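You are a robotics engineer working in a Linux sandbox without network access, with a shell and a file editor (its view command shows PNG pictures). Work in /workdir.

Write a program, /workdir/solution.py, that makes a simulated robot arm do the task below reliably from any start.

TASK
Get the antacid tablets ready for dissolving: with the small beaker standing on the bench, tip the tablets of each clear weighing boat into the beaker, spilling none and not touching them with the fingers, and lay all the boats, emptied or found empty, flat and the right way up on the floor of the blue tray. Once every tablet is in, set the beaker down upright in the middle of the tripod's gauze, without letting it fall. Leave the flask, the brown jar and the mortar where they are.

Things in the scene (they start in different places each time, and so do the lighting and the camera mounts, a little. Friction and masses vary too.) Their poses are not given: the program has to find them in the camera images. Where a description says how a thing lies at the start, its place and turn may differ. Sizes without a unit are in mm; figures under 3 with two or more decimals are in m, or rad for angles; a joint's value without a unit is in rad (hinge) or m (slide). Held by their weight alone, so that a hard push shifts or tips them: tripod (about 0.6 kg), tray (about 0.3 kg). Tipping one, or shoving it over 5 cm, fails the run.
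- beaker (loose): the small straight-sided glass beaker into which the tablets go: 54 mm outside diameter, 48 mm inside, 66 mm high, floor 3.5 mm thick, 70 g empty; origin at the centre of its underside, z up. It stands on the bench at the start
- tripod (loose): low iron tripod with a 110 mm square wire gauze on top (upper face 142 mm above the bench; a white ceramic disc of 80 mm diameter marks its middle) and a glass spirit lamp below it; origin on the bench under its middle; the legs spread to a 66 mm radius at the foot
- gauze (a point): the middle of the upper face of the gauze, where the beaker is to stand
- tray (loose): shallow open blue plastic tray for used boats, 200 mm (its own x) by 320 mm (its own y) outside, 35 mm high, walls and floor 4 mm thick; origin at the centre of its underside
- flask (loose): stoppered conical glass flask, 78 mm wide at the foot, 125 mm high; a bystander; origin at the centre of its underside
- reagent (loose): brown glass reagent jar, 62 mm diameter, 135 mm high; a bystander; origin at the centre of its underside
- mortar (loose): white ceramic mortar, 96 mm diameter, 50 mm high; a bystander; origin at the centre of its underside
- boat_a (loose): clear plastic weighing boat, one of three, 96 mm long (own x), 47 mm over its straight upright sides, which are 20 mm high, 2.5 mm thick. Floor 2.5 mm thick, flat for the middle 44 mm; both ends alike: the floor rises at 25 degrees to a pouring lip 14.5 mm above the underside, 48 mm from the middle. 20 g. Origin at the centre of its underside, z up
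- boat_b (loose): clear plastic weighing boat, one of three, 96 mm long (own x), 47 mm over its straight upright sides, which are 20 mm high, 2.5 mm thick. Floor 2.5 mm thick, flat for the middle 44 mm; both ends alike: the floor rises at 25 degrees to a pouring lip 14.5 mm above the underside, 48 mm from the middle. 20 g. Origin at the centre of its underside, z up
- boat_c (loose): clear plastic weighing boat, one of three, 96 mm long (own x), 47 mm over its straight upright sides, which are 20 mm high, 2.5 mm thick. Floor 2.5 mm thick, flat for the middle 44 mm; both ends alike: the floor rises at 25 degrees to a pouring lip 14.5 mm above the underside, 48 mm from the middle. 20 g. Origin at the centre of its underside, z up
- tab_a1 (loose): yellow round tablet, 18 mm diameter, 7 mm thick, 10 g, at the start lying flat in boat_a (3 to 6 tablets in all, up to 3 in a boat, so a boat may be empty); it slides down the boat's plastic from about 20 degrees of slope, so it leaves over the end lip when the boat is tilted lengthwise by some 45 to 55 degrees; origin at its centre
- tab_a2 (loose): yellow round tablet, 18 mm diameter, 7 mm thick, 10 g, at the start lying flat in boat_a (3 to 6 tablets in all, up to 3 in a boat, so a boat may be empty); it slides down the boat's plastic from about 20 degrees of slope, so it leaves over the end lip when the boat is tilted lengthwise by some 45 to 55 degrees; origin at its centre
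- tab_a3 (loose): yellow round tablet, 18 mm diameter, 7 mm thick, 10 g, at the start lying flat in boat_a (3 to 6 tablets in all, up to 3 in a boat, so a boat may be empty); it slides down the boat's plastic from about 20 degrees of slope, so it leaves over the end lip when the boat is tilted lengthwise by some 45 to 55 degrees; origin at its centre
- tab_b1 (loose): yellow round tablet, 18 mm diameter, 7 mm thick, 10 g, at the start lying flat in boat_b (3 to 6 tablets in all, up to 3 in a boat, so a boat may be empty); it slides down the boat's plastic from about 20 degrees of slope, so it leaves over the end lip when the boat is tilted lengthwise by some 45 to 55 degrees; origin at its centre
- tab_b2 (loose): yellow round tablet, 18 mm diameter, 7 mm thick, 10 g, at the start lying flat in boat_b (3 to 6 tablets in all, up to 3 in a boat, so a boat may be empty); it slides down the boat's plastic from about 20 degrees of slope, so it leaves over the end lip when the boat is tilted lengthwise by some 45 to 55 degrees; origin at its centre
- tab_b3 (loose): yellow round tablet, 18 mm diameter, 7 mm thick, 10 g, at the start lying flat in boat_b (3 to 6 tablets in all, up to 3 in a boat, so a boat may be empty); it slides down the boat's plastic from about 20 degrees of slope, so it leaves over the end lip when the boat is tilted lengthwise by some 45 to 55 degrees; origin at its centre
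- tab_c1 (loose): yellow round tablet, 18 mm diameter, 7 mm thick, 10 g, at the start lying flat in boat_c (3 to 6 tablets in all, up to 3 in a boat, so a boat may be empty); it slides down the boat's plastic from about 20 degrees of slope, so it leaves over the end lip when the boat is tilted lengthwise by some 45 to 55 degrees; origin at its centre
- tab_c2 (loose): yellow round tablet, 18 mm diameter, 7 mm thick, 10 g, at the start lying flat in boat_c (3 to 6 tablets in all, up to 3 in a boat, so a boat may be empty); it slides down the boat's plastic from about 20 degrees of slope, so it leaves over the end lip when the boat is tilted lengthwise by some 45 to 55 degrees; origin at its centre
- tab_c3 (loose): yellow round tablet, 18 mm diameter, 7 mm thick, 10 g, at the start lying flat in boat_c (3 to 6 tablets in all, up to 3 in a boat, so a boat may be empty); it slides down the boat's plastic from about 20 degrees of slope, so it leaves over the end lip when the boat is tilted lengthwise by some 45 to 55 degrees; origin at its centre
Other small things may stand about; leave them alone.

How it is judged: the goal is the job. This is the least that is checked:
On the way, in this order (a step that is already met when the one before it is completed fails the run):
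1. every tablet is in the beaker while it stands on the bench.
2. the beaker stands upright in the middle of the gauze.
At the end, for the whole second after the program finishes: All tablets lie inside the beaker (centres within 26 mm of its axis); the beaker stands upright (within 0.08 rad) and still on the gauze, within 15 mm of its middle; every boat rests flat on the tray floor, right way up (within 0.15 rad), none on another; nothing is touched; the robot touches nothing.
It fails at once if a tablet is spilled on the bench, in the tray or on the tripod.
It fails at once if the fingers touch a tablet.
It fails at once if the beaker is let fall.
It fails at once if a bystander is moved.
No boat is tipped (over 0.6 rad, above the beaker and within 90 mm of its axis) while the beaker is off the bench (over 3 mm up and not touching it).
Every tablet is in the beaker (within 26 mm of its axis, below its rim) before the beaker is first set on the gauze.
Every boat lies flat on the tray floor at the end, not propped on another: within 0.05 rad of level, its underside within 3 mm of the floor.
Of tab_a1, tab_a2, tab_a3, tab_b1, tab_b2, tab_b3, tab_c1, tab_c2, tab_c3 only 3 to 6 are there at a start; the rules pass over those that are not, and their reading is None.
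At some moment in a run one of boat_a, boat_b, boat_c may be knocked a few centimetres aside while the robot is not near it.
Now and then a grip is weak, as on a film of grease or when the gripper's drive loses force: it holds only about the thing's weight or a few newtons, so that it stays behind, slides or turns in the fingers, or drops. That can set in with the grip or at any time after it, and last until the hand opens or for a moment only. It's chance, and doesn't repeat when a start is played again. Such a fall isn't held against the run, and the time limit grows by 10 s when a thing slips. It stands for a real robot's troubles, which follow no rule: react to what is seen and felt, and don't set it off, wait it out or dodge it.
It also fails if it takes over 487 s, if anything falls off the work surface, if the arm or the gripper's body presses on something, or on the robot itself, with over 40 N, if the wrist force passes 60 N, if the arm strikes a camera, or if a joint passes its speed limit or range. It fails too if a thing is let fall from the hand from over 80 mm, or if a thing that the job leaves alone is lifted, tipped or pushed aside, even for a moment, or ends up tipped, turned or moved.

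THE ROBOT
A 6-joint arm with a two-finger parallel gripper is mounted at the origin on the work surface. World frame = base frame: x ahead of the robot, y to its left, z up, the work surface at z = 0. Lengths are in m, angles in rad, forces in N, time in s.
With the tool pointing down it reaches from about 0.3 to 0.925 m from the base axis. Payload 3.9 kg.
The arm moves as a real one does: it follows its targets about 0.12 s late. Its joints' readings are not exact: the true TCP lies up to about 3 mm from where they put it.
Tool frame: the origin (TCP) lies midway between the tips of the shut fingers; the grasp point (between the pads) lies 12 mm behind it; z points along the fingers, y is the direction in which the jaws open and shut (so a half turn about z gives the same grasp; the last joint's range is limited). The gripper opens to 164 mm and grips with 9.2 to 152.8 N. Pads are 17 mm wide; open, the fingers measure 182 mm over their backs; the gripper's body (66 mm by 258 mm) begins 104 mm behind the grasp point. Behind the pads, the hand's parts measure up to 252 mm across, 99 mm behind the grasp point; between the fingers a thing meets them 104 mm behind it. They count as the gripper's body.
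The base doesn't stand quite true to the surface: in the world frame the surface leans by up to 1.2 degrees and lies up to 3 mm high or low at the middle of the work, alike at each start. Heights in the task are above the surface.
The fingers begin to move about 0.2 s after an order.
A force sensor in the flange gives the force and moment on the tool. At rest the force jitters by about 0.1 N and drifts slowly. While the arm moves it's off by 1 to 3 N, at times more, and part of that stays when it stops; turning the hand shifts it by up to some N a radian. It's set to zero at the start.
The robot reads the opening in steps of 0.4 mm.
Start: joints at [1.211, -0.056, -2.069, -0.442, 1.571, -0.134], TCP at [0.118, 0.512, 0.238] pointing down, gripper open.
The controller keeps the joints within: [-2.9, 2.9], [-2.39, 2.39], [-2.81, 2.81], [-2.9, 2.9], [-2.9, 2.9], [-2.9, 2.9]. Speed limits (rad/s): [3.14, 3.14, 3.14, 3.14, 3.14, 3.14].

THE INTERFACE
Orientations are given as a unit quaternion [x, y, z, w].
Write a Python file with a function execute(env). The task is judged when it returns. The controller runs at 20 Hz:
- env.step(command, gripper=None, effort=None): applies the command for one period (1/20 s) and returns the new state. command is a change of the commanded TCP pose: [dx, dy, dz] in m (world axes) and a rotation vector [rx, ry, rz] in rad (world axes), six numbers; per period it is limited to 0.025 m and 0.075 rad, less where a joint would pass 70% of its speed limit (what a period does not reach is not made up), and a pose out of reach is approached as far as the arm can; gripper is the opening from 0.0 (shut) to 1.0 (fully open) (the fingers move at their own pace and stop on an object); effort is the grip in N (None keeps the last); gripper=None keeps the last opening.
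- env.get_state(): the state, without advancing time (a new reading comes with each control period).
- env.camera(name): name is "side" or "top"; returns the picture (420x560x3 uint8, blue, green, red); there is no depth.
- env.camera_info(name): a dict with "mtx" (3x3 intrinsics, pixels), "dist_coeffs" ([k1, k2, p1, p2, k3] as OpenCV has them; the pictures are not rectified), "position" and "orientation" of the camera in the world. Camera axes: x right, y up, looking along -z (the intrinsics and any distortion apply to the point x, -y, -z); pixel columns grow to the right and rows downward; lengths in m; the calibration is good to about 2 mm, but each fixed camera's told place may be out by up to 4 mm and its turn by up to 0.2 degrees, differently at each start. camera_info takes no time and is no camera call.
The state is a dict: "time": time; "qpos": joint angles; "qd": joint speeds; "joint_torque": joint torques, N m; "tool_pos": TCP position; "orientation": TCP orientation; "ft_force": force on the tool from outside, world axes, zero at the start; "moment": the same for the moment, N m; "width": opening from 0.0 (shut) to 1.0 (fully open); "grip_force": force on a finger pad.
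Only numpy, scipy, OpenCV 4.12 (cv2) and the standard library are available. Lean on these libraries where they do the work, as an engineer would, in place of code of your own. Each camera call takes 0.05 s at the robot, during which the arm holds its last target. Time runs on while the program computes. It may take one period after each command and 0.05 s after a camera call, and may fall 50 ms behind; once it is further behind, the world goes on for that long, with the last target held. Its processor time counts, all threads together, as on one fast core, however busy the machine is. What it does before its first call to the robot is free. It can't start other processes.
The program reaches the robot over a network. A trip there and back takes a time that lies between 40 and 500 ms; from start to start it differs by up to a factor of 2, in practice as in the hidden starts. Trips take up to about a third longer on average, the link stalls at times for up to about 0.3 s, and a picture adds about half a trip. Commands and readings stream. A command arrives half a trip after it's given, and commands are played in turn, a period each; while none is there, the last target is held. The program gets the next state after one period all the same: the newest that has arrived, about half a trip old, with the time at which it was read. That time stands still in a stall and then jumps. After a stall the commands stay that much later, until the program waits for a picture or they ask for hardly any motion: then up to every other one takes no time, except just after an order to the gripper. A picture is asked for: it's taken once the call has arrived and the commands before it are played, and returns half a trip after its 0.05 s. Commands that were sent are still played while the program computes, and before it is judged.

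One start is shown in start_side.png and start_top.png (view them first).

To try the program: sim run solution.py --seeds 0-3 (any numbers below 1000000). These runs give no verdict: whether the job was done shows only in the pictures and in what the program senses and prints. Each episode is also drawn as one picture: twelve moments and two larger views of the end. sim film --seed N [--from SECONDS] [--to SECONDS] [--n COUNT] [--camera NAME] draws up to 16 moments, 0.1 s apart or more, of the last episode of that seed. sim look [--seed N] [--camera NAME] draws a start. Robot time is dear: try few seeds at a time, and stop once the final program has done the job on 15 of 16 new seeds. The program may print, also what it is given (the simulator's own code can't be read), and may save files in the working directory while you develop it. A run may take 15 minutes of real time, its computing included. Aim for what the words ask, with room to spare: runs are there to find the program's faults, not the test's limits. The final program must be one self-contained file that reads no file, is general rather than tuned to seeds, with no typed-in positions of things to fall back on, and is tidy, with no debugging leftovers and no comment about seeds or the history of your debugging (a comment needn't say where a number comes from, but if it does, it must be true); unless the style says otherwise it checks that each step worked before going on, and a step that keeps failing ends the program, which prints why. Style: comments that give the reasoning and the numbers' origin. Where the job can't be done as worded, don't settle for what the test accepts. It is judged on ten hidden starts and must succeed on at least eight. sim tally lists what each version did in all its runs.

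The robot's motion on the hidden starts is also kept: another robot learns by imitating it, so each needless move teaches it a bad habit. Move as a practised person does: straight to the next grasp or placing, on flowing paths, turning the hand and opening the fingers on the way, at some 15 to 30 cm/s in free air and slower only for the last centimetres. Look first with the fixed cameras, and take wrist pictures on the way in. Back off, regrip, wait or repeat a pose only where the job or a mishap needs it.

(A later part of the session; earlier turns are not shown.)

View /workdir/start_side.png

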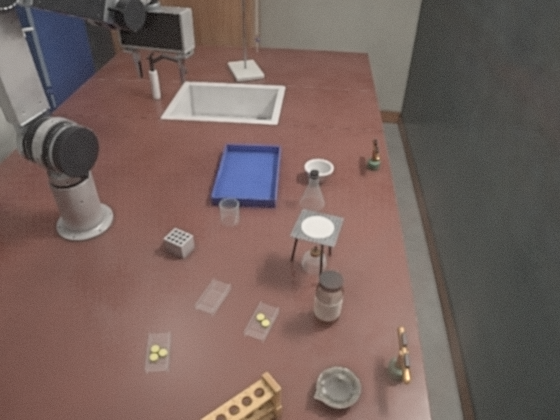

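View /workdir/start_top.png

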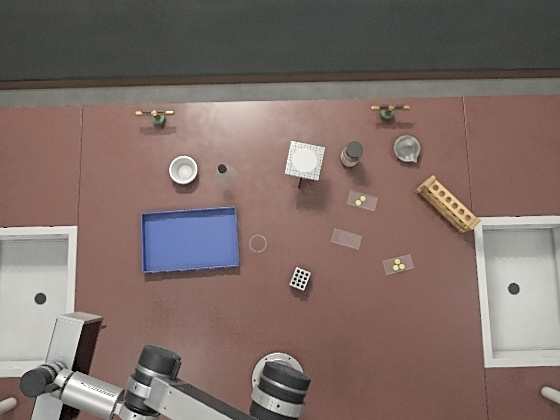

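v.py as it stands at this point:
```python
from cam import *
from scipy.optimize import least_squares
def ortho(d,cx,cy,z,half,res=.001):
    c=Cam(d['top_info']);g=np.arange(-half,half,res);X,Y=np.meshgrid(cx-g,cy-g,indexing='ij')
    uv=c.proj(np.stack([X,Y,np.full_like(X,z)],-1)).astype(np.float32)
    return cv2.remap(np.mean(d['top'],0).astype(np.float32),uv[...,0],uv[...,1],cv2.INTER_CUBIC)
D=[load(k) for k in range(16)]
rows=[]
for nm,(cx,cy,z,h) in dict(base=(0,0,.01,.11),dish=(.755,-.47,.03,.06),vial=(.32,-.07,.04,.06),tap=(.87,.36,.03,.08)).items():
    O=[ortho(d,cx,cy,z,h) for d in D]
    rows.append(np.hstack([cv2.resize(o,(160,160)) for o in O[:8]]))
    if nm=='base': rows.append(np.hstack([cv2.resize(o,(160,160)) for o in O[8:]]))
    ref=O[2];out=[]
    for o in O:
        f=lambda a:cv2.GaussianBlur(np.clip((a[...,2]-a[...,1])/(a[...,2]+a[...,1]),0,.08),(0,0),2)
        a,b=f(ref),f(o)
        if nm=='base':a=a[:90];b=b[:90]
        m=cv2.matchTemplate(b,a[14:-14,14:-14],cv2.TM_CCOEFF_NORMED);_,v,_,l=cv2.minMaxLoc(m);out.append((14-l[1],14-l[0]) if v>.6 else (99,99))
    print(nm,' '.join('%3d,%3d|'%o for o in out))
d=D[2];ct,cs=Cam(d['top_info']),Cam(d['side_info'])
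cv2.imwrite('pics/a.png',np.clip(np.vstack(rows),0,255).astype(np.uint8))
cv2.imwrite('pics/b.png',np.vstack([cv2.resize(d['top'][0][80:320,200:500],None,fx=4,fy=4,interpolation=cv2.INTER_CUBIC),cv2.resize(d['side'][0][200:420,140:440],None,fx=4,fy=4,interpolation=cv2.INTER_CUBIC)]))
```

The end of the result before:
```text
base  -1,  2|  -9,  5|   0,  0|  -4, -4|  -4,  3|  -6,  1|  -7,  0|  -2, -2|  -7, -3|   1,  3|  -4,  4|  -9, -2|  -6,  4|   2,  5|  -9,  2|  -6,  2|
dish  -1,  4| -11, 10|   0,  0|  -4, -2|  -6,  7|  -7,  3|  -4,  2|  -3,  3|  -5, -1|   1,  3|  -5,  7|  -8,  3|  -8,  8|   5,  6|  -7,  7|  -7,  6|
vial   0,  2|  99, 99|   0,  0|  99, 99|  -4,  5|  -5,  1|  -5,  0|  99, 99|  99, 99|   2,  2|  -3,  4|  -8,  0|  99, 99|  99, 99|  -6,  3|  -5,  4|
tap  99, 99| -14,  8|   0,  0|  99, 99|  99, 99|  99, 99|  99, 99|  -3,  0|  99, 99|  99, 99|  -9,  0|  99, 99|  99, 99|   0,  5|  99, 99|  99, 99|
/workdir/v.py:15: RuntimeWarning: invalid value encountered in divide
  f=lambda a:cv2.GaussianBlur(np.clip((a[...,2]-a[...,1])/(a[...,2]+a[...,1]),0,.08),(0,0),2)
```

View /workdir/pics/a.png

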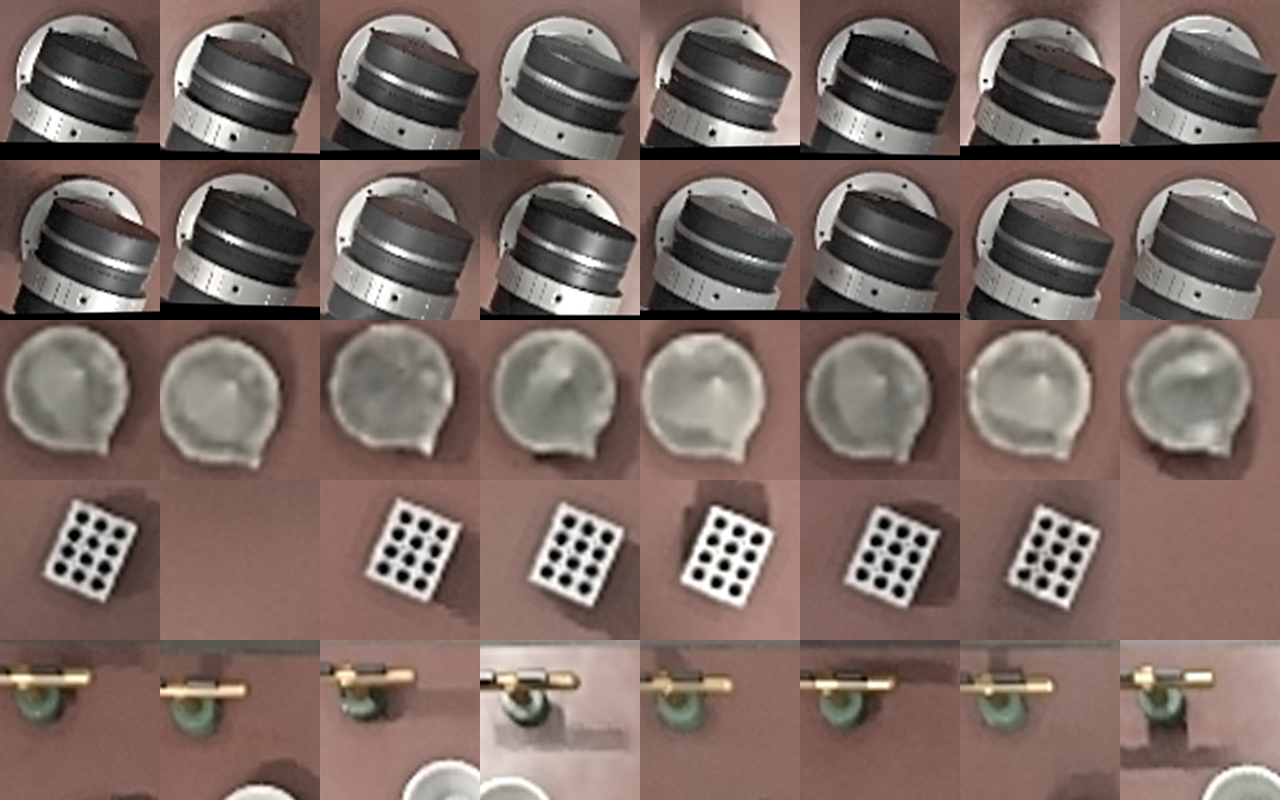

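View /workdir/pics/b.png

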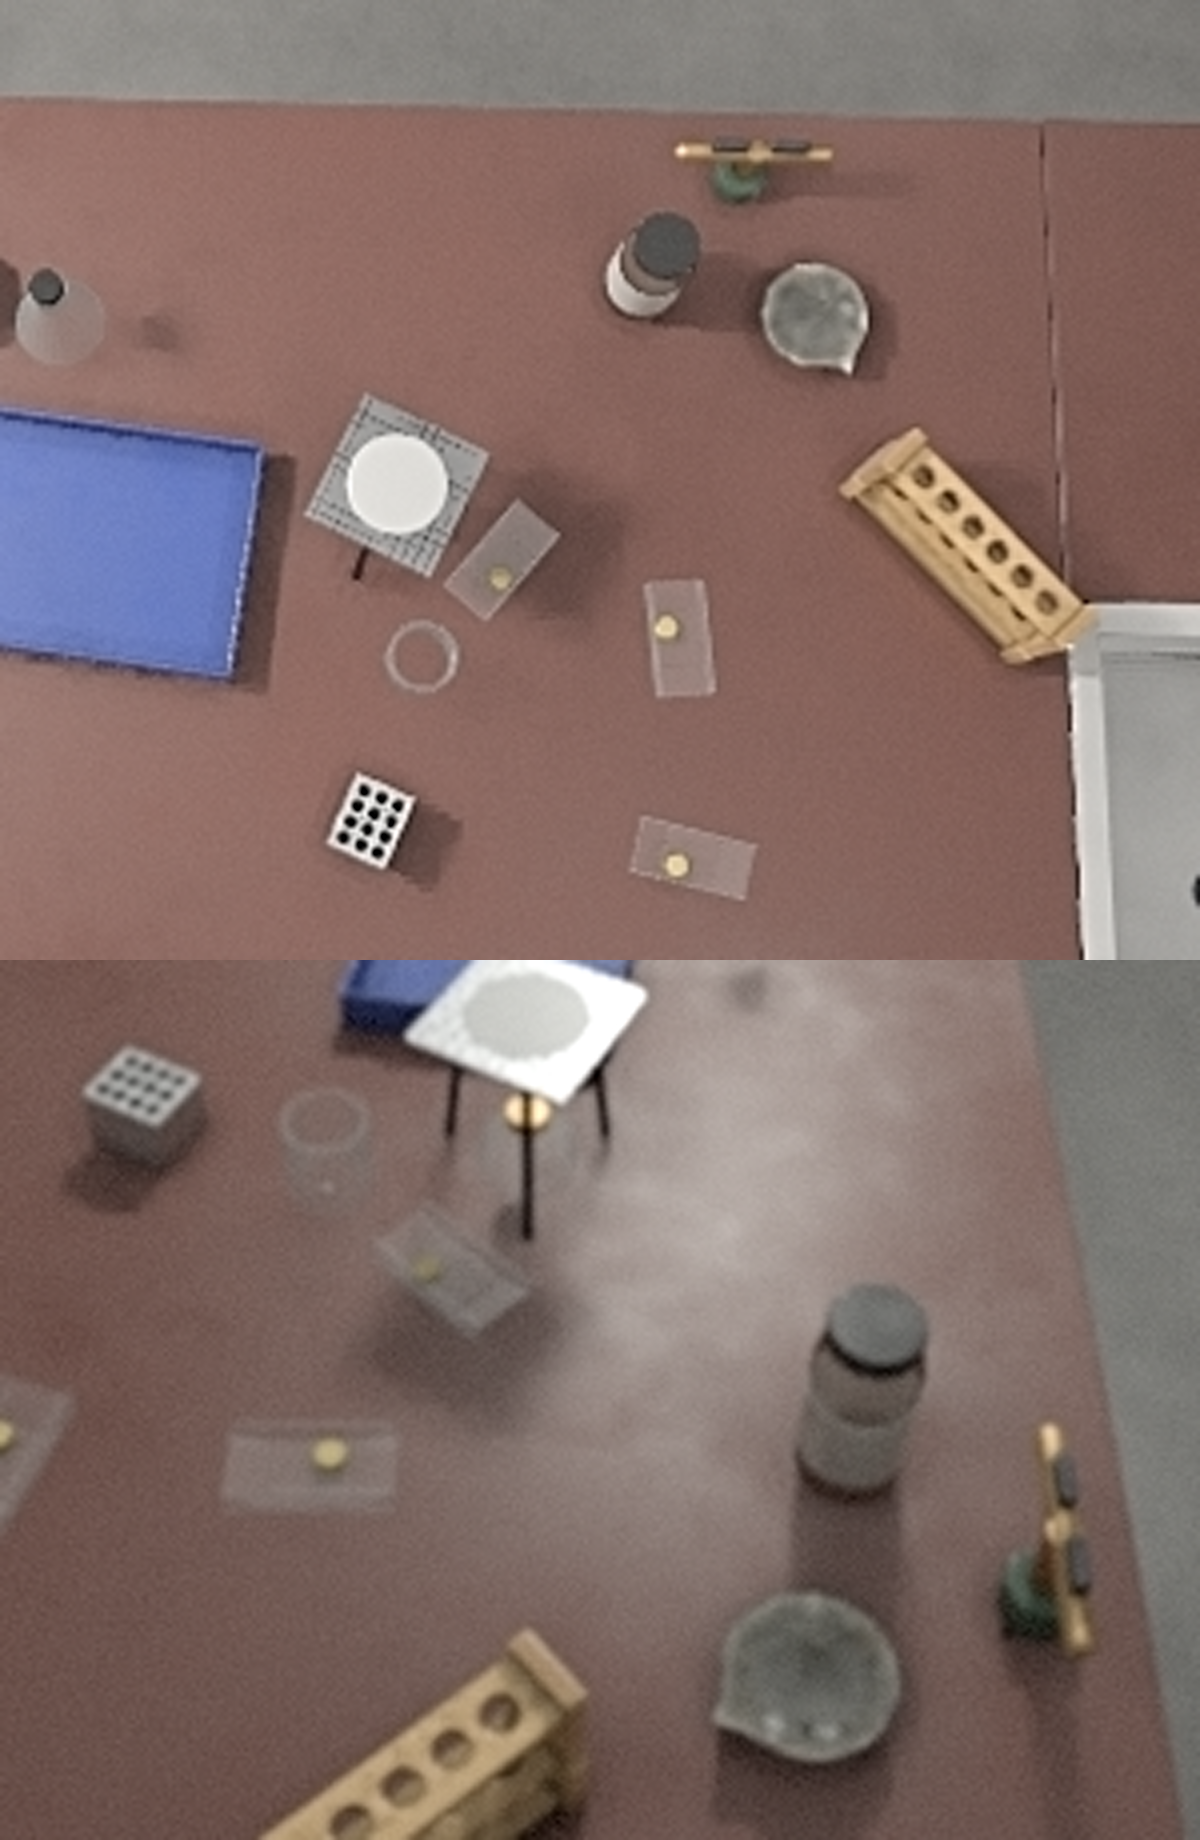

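```bash
cd /workdir; mkdir -p src; cat > src/a_head.py <<'E'
"""Tip the tablets of three weighing boats into a beaker, lay the boats in the
tray, and stand the beaker on the tripod's gauze.

Everything is worked out in the bench frame (the world frame leaned so that the
bench is z = 0), in m and rad. A hand pose is [x, y, z, yaw, pitch]: yaw is the
heading of the tool's x axis, and a positive pitch swings the fingertips towards
that heading. The jaw axis always stays level.
"""
import itertools
from dataclasses import dataclass, field, replace

import cv2
import numpy as np
from scipy import ndimage, optimize
from scipy.spatial.transform import Rotation

cv2.setNumThreads(1)  # all threads' time is charged, so more of them gain nothing

# The bench in the world frame, the same at each start: a plane fitted to five
# fingertip touches (0.12 mm worst residual).
BENCH_ORIGIN = np.array([0.0, 0.0, -0.0124])
BENCH_TURN = Rotation.from_rotvec([-0.00127, -0.02028, 0.0])

# Sizes from the task description.
BOAT_HALF = np.array([0.048, 0.0235])
BOAT_HEIGHT, LIP_HEIGHT = 0.020, 0.0145
TABLET_RADIUS, TABLET_TOP = 0.009, 0.0095  # top face, above the boat's underside
BEAKER_RADIUS, BEAKER_BORE, BEAKER_HEIGHT = 0.027, 0.024, 0.066
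GAUZE_HALF, GAUZE_HEIGHT, TRIPOD_FOOT = 0.055, 0.142, 0.066
TRAY_HALF = np.array([0.100, 0.160])
TRAY_HEIGHT, TRAY_WALL = 0.035, 0.004
FULL_OPENING = 0.164
PERIOD = 0.05


class Failure(Exception):
    """The job cannot go on; the message says why."""


class Mishap(Exception):
    """A step went wrong in a way that a fresh look and another try may mend."""


def heading(angle):
    return np.array([np.cos(angle), np.sin(angle)])


def turn(points, angle):
    """Turn xy points about the origin."""
    c, s = np.cos(angle), np.sin(angle)
    return np.asarray(points) @ np.array([[c, s], [-s, c]])


def at_height(xy, z):
    xy = np.asarray(xy, float)
    return np.concatenate([xy, np.broadcast_to(z, xy.shape[:-1])[..., None]], -1)


def wrap(angle, period=2 * np.pi):
    return (angle + period / 2) % period - period / 2


def circle(count):
    return heading(np.linspace(0, 2 * np.pi, count, endpoint=False)).T


def outline(half, spacing):
    """Points round a rectangle, and the outward normal at each."""
    points, normals = [], []
    for axis, sign in itertools.product((0, 1), (1, -1)):
        along = half[1 - axis]
        for t in np.linspace(-along, along, int(np.ceil(2 * along / spacing)) + 1):
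            points.append(np.roll([sign * half[axis], t], axis))
            normals.append(np.roll([sign, 0.0], axis))
    return np.array(points), np.array(normals)

E
cat > src/b_vision.py <<'E'

# ---------------------------------------------------------------- seeing

# The part of the bench that is searched: all that the arm can reach ahead of it.
MAP_STEP = 0.003
MAP_XY = np.stack(np.meshgrid(np.arange(0.12, 0.93, MAP_STEP),
                              np.arange(-0.72, 0.72, MAP_STEP), indexing="ij"), -1)


@dataclass
class Boat:
    xy: np.ndarray
    yaw: float
    floor: float  # height of what it stands on
    load: float = 0.0  # yellow area inside it, in tablets
    load_xy: np.ndarray = field(default_factory=lambda: np.zeros(2))  # middle of that area

    @property
    def loaded(self):
        return self.load > 0.35


@dataclass
class Placed:
    xy: np.ndarray
    yaw: float = 0.0

    def local(self, xy):
        return turn(xy - self.xy, -self.yaw)


class Camera:
    """A fixed camera, placed in the bench frame."""

    def __init__(self, info):
        self.matrix = np.asarray(info["mtx"], float)
        self.distortion = np.asarray(info["dist_coeffs"], float)
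        self.position = BENCH_TURN.inv().apply(np.asarray(info["position"]) - BENCH_ORIGIN)
        told = BENCH_TURN.inv() * Rotation.from_quat(info["orientation"])
        self.axes = told.as_matrix() * [1, -1, -1]  # to OpenCV's camera axes

    def project(self, points):
        """As cv2.projectPoints, less its Jacobian, which is too slow for whole maps."""
        k1, k2, p1, p2, k3 = self.distortion
        local = (points - self.position) @ self.axes
        x, y = local[..., 0] / local[..., 2], local[..., 1] / local[..., 2]
        r2 = x * x + y * y
        radial = 1 + r2 * (k1 + r2 * (k2 + r2 * k3))
        u = x * radial + 2 * p1 * x * y + p2 * (r2 + 2 * x * x)
        v = y * radial + 2 * p2 * x * y + p1 * (r2 + 2 * y * y)
        return np.stack([u, v], -1) * np.diag(self.matrix)[:2] + self.matrix[:2, 2]

    def back_project(self, pixels, z):
        pixels = np.asarray(pixels, float).reshape(-1, 1, 2)
        rays = at_height(cv2.undistortPoints(pixels, self.matrix, self.distortion)[:, 0], 1.0)
        rays = rays @ self.axes.T
        return (self.position + rays * (z - self.position[2]) / rays[:, 2:])[:, :2]

    def sample(self, image, points):
        """The image's values at a 2-D array of points in space."""
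        pixels = self.project(points).astype(np.float32)
        return cv2.remap(image, pixels, None, cv2.INTER_LINEAR, borderMode=cv2.BORDER_REPLICATE)


def paleness(image):
    """Clear and white things raise the weakest colour of the red bench and the blue tray."""
    return cv2.GaussianBlur(image.min(2), (0, 0), 0.6)


def redness(image):
    _, green, red = cv2.split(cv2.GaussianBlur(image, (0, 0), 0.7))
    return (red - green) / (red + green + 10)


def yellowness(image):
    """0 to 1; a ratio, so that a tablet counts the same in shadow."""
    blue, green, _ = cv2.split(image)
    return np.clip(((green - blue) / (green + 10) - 0.11) / 0.08, 0, 1)


def outline_score(camera, pale, points, normals, scale):
    """How much paler it is just inside an outline than outside, -1 to 1 at each point."""
    step = at_height(0.0025 * normals, 0.0)
    inside, outside = camera.sample(pale, np.stack([points - step, points + step]))
    return np.tanh((inside - outside) / scale)


def maximise(score, start, steps):
    simplex = start + np.vstack([np.zeros(len(start)), np.diag(steps)])
    fit = optimize.minimize(lambda p: -score(p), start, method="Nelder-Mead",
                            options=dict(initial_simplex=simplex, xatol=2e-4, fatol=1e-3))
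    return fit.x, -fit.fun


def align_on_base(camera, image):
    """Shift the camera so that the arm's white base flange appears at the origin.

    The told camera pose puts things up to 8 mm out, nearly alike all over the bench.
    """
    flange_radius, flange_height = 0.0855, 0.018  # fitted to top pictures
    normals = heading(np.radians(np.arange(-45, 120, 3.0))).T  # the arc the shoulder leaves in view
    pale = paleness(image)

    def score(xy):
        points = at_height(xy + flange_radius * normals, flange_height)
        return outline_score(camera, pale, points, normals, 60).mean()

    grid = itertools.product(np.arange(-0.012, 0.0121, 0.003), repeat=2)
    xy, quality = maximise(score, max(map(np.array, grid), key=score), [0.001, 0.001])
    if quality > 0.15 and np.linalg.norm(xy) < 0.014:
        camera.position[:2] -= xy
    return xy, quality


def rectangle_candidates(view, half, scale, count):
    """Poses at which a pale rectangle's outline fits a map of the bench, best first.

    The outline is scored in eight parts and the weaker parts count, so that one
    strong edge of something else does not pass for the whole.
    """
    view = cv2.GaussianBlur(view, (0, 0), 0.8)
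    slope = np.stack([cv2.Sobel(view, cv2.CV_32F, 0, 1), cv2.Sobel(view, cv2.CV_32F, 1, 0)]) / 4
    pad = int(np.hypot(*half) / MAP_STEP) + 2
    slope = np.pad(slope / (np.hypot(*slope) + scale), ((0, 0), (pad, pad), (pad, pad)))
    rows, cols = view.shape
    best, best_yaw = np.full(view.shape, -1, np.float32), np.zeros(view.shape)
    for yaw in np.arange(0, np.pi / (2 if half[0] == half[1] else 1), np.radians(7.5)):
        parts = []
        for axis in (0, 1):
            normal = heading(yaw + axis * np.pi / 2).astype(np.float32)
            rise = normal[0] * slope[0] + normal[1] * slope[1]
            for side, part in itertools.product((1, -1), repeat=2):
                spots = [np.roll([side * half[axis], part * t * half[1 - axis]], axis)
                         for t in (0.2, 0.7)]
                cells = np.rint(turn(spots, yaw) / MAP_STEP).astype(int) + pad
                parts.append(-side / 2 * sum(rise[i:i + rows, j:j + cols] for i, j in cells))
        score = (sum(parts) / len(parts) + np.minimum.reduce(parts)) / 2
        best_yaw[score > best] = yaw
        best = np.maximum(best, score)
    return [np.r_[MAP_XY[cell], best_yaw[cell]] for cell in peaks(best, count)]


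def peaks(score, count):
    """The cells of a map's highest local maxima, at least 2 cm apart."""
    cells = np.argwhere(score == cv2.dilate(score, np.ones((13, 13), np.uint8)))
    return [tuple(cell) for cell in cells[np.argsort(-score[tuple(cells.T)])[:count]]]


def fit_rectangle(camera, pale, pose, half, heights, scale):
    """Refine a pose [x, y, yaw]; heights(normals) gives the height of each visible edge."""
    points, normals = outline(half, 0.004)
    keep = (np.abs(points) < half - 0.003).any(1)  # corners are blurred
    points, normals = points[keep], normals[keep]
    z = heights(normals)

    def score(p):
        edge = at_height(p[:2] + turn(points, p[2]), z)
        return outline_score(camera, pale, edge, turn(normals, p[2]), scale).mean()

    return maximise(score, pose, [0.002, 0.002, 0.05])


def find_tray(camera, image):
    blue, green, red = cv2.split(image)
    mask = ((blue > red + 20) & (blue > green + 12)).astype(np.uint8)
    contours = cv2.findContours(mask, cv2.RETR_EXTERNAL, cv2.CHAIN_APPROX_NONE)[0]
    for contour in sorted(contours, key=cv2.contourArea, reverse=True)[:3]:
        edge = camera.back_project(contour, 0.7 * TRAY_HEIGHT)  # mostly rim, partly foot
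        middle, size, angle = cv2.minAreaRect(edge.astype(np.float32))
        if np.allclose(sorted(size), 2 * TRAY_HALF, atol=0.02):
            return Placed(np.array(middle), np.radians(angle + 90 * (size[0] > size[1])))
    raise Failure("the blue tray is not in the top picture")


def find_gauze(camera, image):
    """The gauze is the one grey square of its size."""
    half = np.full(2, GAUZE_HALF)
    grey = np.clip(1 - np.abs(redness(image)) / 0.12, 0, 1) * paleness(image)
    view = camera.sample(grey, at_height(MAP_XY, GAUZE_HEIGHT))
    fits = [fit_rectangle(camera, grey, pose, half, lambda n: GAUZE_HEIGHT, 60)
            for pose in rectangle_candidates(view, half, 20, 3)]
    pose, quality = max(fits, key=lambda fit: fit[1])
    if quality < 0.3:
        raise Failure("the tripod's gauze is not in the top picture")
    return Placed(pose[:2], pose[2])


def yellow_patch(camera, image, xy, yaw, half, z):
    """Area (in tablets) and middle of the yellow within a level rectangle."""
    step = 0.0015
    grid = np.stack(np.meshgrid(*(np.arange(-h, h, step) for h in half)), -1)
    spots = xy + turn(grid, yaw)
    weight = camera.sample(yellowness(image), at_height(spots, z))
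    total = weight.sum()
    middle = (spots * weight[..., None]).sum((0, 1)) / total if total else xy
    return total * step ** 2 / (np.pi * TABLET_RADIUS ** 2), middle


def fit_boat(camera, image, pose, tray):
    """The boat near a pose [x, y, yaw], or None if there is none."""
    floor = TRAY_WALL if (np.abs(tray.local(pose[:2])) < TRAY_HALF).all() else 0.0
    towards_camera = turn(camera.position[:2] - pose[:2], -pose[2])

    def heights(normals):
        # The outline is made by the lips, the far wall's top and the near wall's lower part.
        wall = np.where(normals @ towards_camera > 0, 0.3, 1.0) * BOAT_HEIGHT
        return floor + np.where(normals[:, 0] != 0, LIP_HEIGHT, wall)

    pose, quality = fit_rectangle(camera, paleness(image), pose, BOAT_HALF, heights, 12)
    # Through a boat's ends the bench or the tray shows; opaque things of its size hide them.
    ends = pose[:2] + turn(list(itertools.product((-0.038, 0.038), (-0.012, 0, 0.012))), pose[2])
    blue, green, red = np.median(camera.sample(image, at_height(ends, 0.01)[None])[0], 0)
    see_through = blue > red + 8 if floor else red > green + 4 and green < blue + 18
    DBG.append((pose.round(3), round(quality, 2), see_through))
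    if quality < 0.3 or not see_through:
        return None
    load = yellow_patch(camera, image, pose[:2], pose[2], BOAT_HALF, floor + TABLET_TOP)
    return Boat(pose[:2], pose[2], floor, *load)


def find_boats(camera, image, tray):
    view = camera.sample(paleness(image), at_height(MAP_XY, 0.012))
    boats = []
    for pose in rectangle_candidates(view, BOAT_HALF, 5, 7):
        boat = fit_boat(camera, image, pose, tray)
        if boat and all(np.linalg.norm(boat.xy - b.xy) > 0.04 for b in boats):
            boats.append(boat)
        if len(boats) == 3:
            break
    return boats


def fit_beaker(camera, image, xy, floor=0.0):
    """Where a drawing of the beaker best explains the picture, and the share it explains.

    Rim and wall lie up to 13 mm apart in the picture and either may be the
    brighter, so each is drawn by itself, with a free brightness round the circle.
    """
    corner = np.rint(camera.project(at_height(xy, floor + BEAKER_HEIGHT / 2))).astype(int) - 14
    size, fine = 29, 3
    patch = cv2.getRectSubPix(image.min(2), (size, size), tuple(corner + 14.0)).ravel()
    ring = circle(72)
    waves = [np.ones(72), ring[:, 0], ring[:, 1]]
    rim = [at_height(r * ring, floor + BEAKER_HEIGHT) for r in (0.0245, 0.0255, 0.0265)]
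    wall = [at_height(0.0255 * ring, floor + z) for z in np.linspace(0.002, 0.064, 12)]
    u, v = np.mgrid[-1:1:size * 1j, -1:1:size * 1j].reshape(2, -1)
    ground = np.stack([np.ones_like(u), u, v, u * u, u * v, v * v], 1)
    layers = []
    for part in (rim, wall):
        pixels = (camera.project(np.concatenate(part) + np.r_[xy, 0]) - corner + 0.5) * fine
        for wave in waves:
            drawn = np.histogram2d(*pixels.T[::-1], size * fine, [[0, size * fine]] * 2,
                                   weights=np.tile(wave, len(part)))[0]
            layers.append(cv2.GaussianBlur(drawn.astype(np.float32), (0, 0), 0.4 * fine))
    layers = np.dstack(layers)
    cells = np.dstack(np.meshgrid(*[np.arange(size) * fine + 1.0] * 2)).astype(np.float32)
    # Glints and opaque neighbours are far brighter or darker than glass.
    use = np.abs(patch - np.median(patch)) < 55

    def misfit(columns):
        gains = np.linalg.lstsq(columns[use], patch[use], rcond=None)[0]
        return np.abs(columns[use] @ gains - patch[use]).mean()

    def score(shift):
        where = cells - (shift * fine).astype(np.float32)
        drawn = cv2.remap(layers, where, None, cv2.INTER_LINEAR).reshape(size * size, -1)
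        return -misfit(np.hstack([ground, drawn]))

    shift, best = maximise(score, np.zeros(2), [0.5, 0.5])
    z = floor + BEAKER_HEIGHT
    found = camera.back_project(camera.project(at_height(xy, z)) + shift, z)[0]
    return found, 1 + best / misfit(ground)


def find_beaker(camera, image, floor=0.0, near=None):
    """The beaker is a thin pale ring; near=(xy, distance) narrows the search."""
    view = camera.sample(paleness(image), at_height(MAP_XY, floor + 0.65 * BEAKER_HEIGHT))
    view = cv2.GaussianBlur(view, (0, 0), 0.6)
    scores = []
    for direction in circle(20):
        inner, on, outer = (np.roll(view, -np.rint(direction * r / MAP_STEP).astype(int), (0, 1))
                            for r in (0.017, 0.0255, 0.034))
        scores.append(np.tanh((on - np.maximum(inner, outer)) / 5))
    score = np.mean(scores, 0)
    if near:
        score[np.linalg.norm(MAP_XY - near[0], axis=-1) > near[1]] = -1
    cell = peaks(score, 1)[0]
    DBG.append(('beaker', [round(float(score[c]), 2) for c in peaks(score, 3)], MAP_XY[cell]))
    if score[cell] < 0.3:
        return None
    xy, q = fit_beaker(camera, image, MAP_XY[cell], floor)
    DBG.append(q)
    return xy
DBG = []
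E
cat > tv.py <<'E'
import pickle,time,sys,glob
exec(open('src/a_head.py').read()+open('src/b_vision.py').read())
T=[]
for k,f in enumerate(sorted(glob.glob('data/g_*'))):
    d=pickle.load(open(f,'rb'));c=Camera(d['top_info']);im=d['top'][0].astype(np.float32);DBG.clear()
    t=time.process_time();a=align_on_base(c,im);tray=find_tray(c,im);g=find_gauze(c,im);t1=time.process_time();B=find_boats(c,im,tray);t2=time.process_time();bk=find_beaker(c,im);t3=time.process_time()
    print(k,(a[0]*1e3).round(1),round(a[1],2),[(x[1],x[2]) for x in DBG[:-2]].__repr__().replace('np.float32','').replace('np.',''),DBG[-2][1],round(DBG[-1],2),((bk-DBG[-2][2])*1e3).round(1),[round(float(b.load),2) for b in B],'t %.2f %.2f %.2f'%(t1-t,t2-t1,t3-t2))
    im2=d['top'][1].astype(np.float32)
    print('    rep',((find_beaker(c,im2)-bk)*1e3).round(1),[np.r_[(x.xy-b.xy)*1e3,np.degrees(x.yaw-b.yaw)].round(1) for b in B for x in [fit_boat(c,im2,np.r_[b.xy,b.yaw],tray)]])
    v=cv2.resize(d['top'][0],None,fx=3,fy=3,interpolation=cv2.INTER_CUBIC)
    def dr(p,z,col=(0,255,0)):
        for u in c.project(at_height(p,z)): cv2.circle(v,tuple(np.rint(u*3+1).astype(int)),1,col,-1)
    dr(tray.xy+turn(outline(TRAY_HALF,.02)[0],tray.yaw),.035);dr(g.xy+turn(outline(np.full(2,.055),.02)[0],g.yaw),.142)
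    for b in B: dr(b.xy+turn(outline(BOAT_HALF,.025)[0],b.yaw),.02)
    dr(bk+circle(10)*.0255,.066);T.append(v[330:960,330:1290])
for k in range(len(T)//4): cv2.imwrite(f'pics/v{k}.png',np.vstack([np.hstack(T[4*k+2*r:4*k+2*r+2]) for r in range(2)]))
E
python3 tv.py
```

```text
0 [3.8 3.1] 0.79 [(float64(0.96), True_), (float64(0.94), True_), (float64(0.93), True_)] [0.97, 0.61, 0.55] 0.54 [-0.7  0.5] [0.0, 3.25, 3.21] t 0.48 0.66 0.28
    rep [-0.7 -0.1] [array([-0., -0.,  0.]), array([-0.1, -0.1, -0.1]), array([0., 0., 0.])]
1 [-5.8  6. ] 0.8 [(float64(0.97), True_), (float64(0.99), True_), (float64(0.98), True_)] [1.0, 0.44, 0.27] 0.52 [-0.3  0.5] [2.77, 1.11, 4.37] t 0.31 0.36 0.23
    rep [-0.1  0. ] [array([0. , 0. , 0.3]), array([0., 0., 0.]), array([0., 0., 0.])]
2 [4.1 1.5] 0.86 [(float64(0.98), True_), (float64(0.94), True_), (float64(0.97), True_)] [0.99, 0.49, 0.44] 0.49 [0.7 0.5] [0.84, 1.19, 1.24] t 0.32 0.37 0.23
    rep [-0.1  0. ] [array([-0., -0., -0.]), array([0., 0., 0.]), array([0., 0., 0.])]
3 [ 1.1 -3.1] 0.83 [(float64(0.92), True_), (float64(0.92), True_), (float64(0.96), True_)] [0.97, 0.57, 0.29] 0.49 [ 0.3 -0.7] [4.11, 0.99, 2.62] t 0.31 0.36 0.24
    rep [-0.   0.1] [array([0., 0., 0.]), array([-0. ,  0.1,  0.2]), array([-0. , -0. ,  0.3])]
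4 [0.1 3.6] 0.68 [(float64(0.92), True_), (float64(0.97), True_), (float64(0.91), True_)] [1.0, 0.57, 0.52] 0.58 [0.5 0.5] [1.08, 1.15, 2.75] t 0.30 0.36 0.22
    rep [ 0.1 -0. ] [array([-0.1,  0. ,  0.1]), array([-0.,  0.,  0.]), array([0., 0., 0.])]
5 [-0.2  1.4] 0.8 [(float64(0.94), True_), (float64(0.95), True_), (float64(0.92), True_)] [0.96, 0.58, 0.53] 0.52 [-1.7 -1.5] [1.18, 0.0, 4.53] t 0.19 0.24 0.14
    rep [-0.  0.] [array([0., 0., 0.]), array([0. , 0.1, 0.2]), array([ 0., -0.,  0.])]
6 [-1.1 -1.3] 0.74 [(float64(0.95), True_), (float64(0.97), True_), (float64(0.93), True_)] [1.0, 0.51, 0.47] 0.43 [-0.8  0.7] [1.06, 3.74, 0.81] t 0.24 0.33 0.19
    rep [0.2 0. ] [array([0., 0., 0.]), array([-0.,  0.,  0.]), array([0., 0., 0.])]
7 [ 3.6 -2.1] 0.83 [(float64(0.93), True_), (float64(0.95), True_), (float64(0.93), True_)] [0.99, 0.35, 0.29] 0.4 [-0.4 -1.4] [4.41, 1.12, 2.44] t 0.20 0.26 0.14
    rep [-0.1  0.1] [array([ 0. , -0.1,  0.1]), array([0., 0., 0.]), array([-0.,  0.,  0.])]
8 [-1.9 -3.6] 0.78 [(float64(0.95), True_), (float64(0.92), True_), (float64(0.81), True_)] [0.99, 0.29, 0.29] 0.53 [1.5 0.7] [1.41, 4.59, 2.62] t 0.19 0.23 0.14
    rep [0.1 0. ] [array([-0.1, -0.2,  0. ]), array([ 0.,  0., -0.]), array([0.2, 0. , 0. ])]
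9 [5.8 2.4] 0.81 [(float64(0.9), True_), (float64(0.95), True_), (float64(0.55), True_)] [0.98, 0.58, 0.45] 0.54 [-0.7  1.4] [3.1, 1.36, 0.22] t 0.20 0.25 0.14
    rep [-0.   0.1] [array([ 0.2, -0. ,  0.1]), array([-0., -0., -0.]), array([0., 0., 0.])]
10 [0.8 3. ] 0.8 [(float64(0.98), True_), (float64(0.97), True_), (float64(0.95), True_)] [1.0, 0.61, 0.55] 0.56 [-0.2 -0.5] [1.01, 1.31, 3.12] t 0.20 0.26 0.15
    rep [0.4 0.1] [array([0., 0., 0.]), array([-0. ,  0. ,  0.1]), array([0., 0., 0.])]
11 [-5.6 -1.3] 0.73 [(float64(0.94), True_), (float64(0.94), True_), (float64(0.97), True_)] [0.99, 0.59, 0.46] 0.54 [2.6 0.6] [3.91, 3.31, 3.53] t 0.17 0.25 0.14
    rep [-0.  -0.1] [array([-0.,  0.,  0.]), array([-0.,  0., -0.]), array([ 0.1,  0. , -0. ])]
12 [0.3 3.9] 0.81 [(float64(0.93), True_), (float64(0.88), True_), (float64(0.77), True_)] [0.88, 0.6, 0.34] 0.42 [0.3 0.3] [2.84, 2.68, 2.51] t 0.20 0.25 0.13
    rep [ 0.1 -0.1] [array([-0.1,  0.1,  0.2]), array([0., 0., 0.]), array([ 0.1, -0.2, -0.1])]
13 [8.6 4.6] 0.81 [(float64(0.93), True_), (float64(0.9), True_), (float64(0.95), True_)] [0.84, 0.54, 0.53] 0.4 [-0.4 -1.6] [2.8, 2.72, 1.14] t 0.18 0.25 0.14
    rep [ 0.2 -0. ] [array([ 0., -0.,  0.]), array([ 0. , -0.1, -0.2]), array([0., 0., 0.])]
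14 [-2.   1.5] 0.85 [(float64(0.96), True_), (float64(0.93), True_), (float64(0.92), True_)] [0.92, 0.57, 0.24] 0.43 [-0.6 -0.4] [0.0, 2.78, 4.36] t 0.20 0.26 0.14
    rep [0. 0.] [array([ 0. , -0. , -0.1]), array([ 0.,  0., -0.]), array([0., 0., 0.])]
15 [-1.4  2.4] 0.79 [(float64(0.87), True_), (float64(0.79), True_), (float64(0.44), False_), (float64(0.43), True_)] [0.97, 0.55, 0.32] 0.47 [ 0.4 -1.5] [0.0, 2.49, 1.75] t 0.21 0.30 0.15
    rep [-0.   0.1] [array([-0.,  0.,  0.]), array([-0.,  0., -0.]), array([-0. , -0.1, -0.1])]
```

View /workdir/pics/v2.png

View /workdir/pics/v3.png

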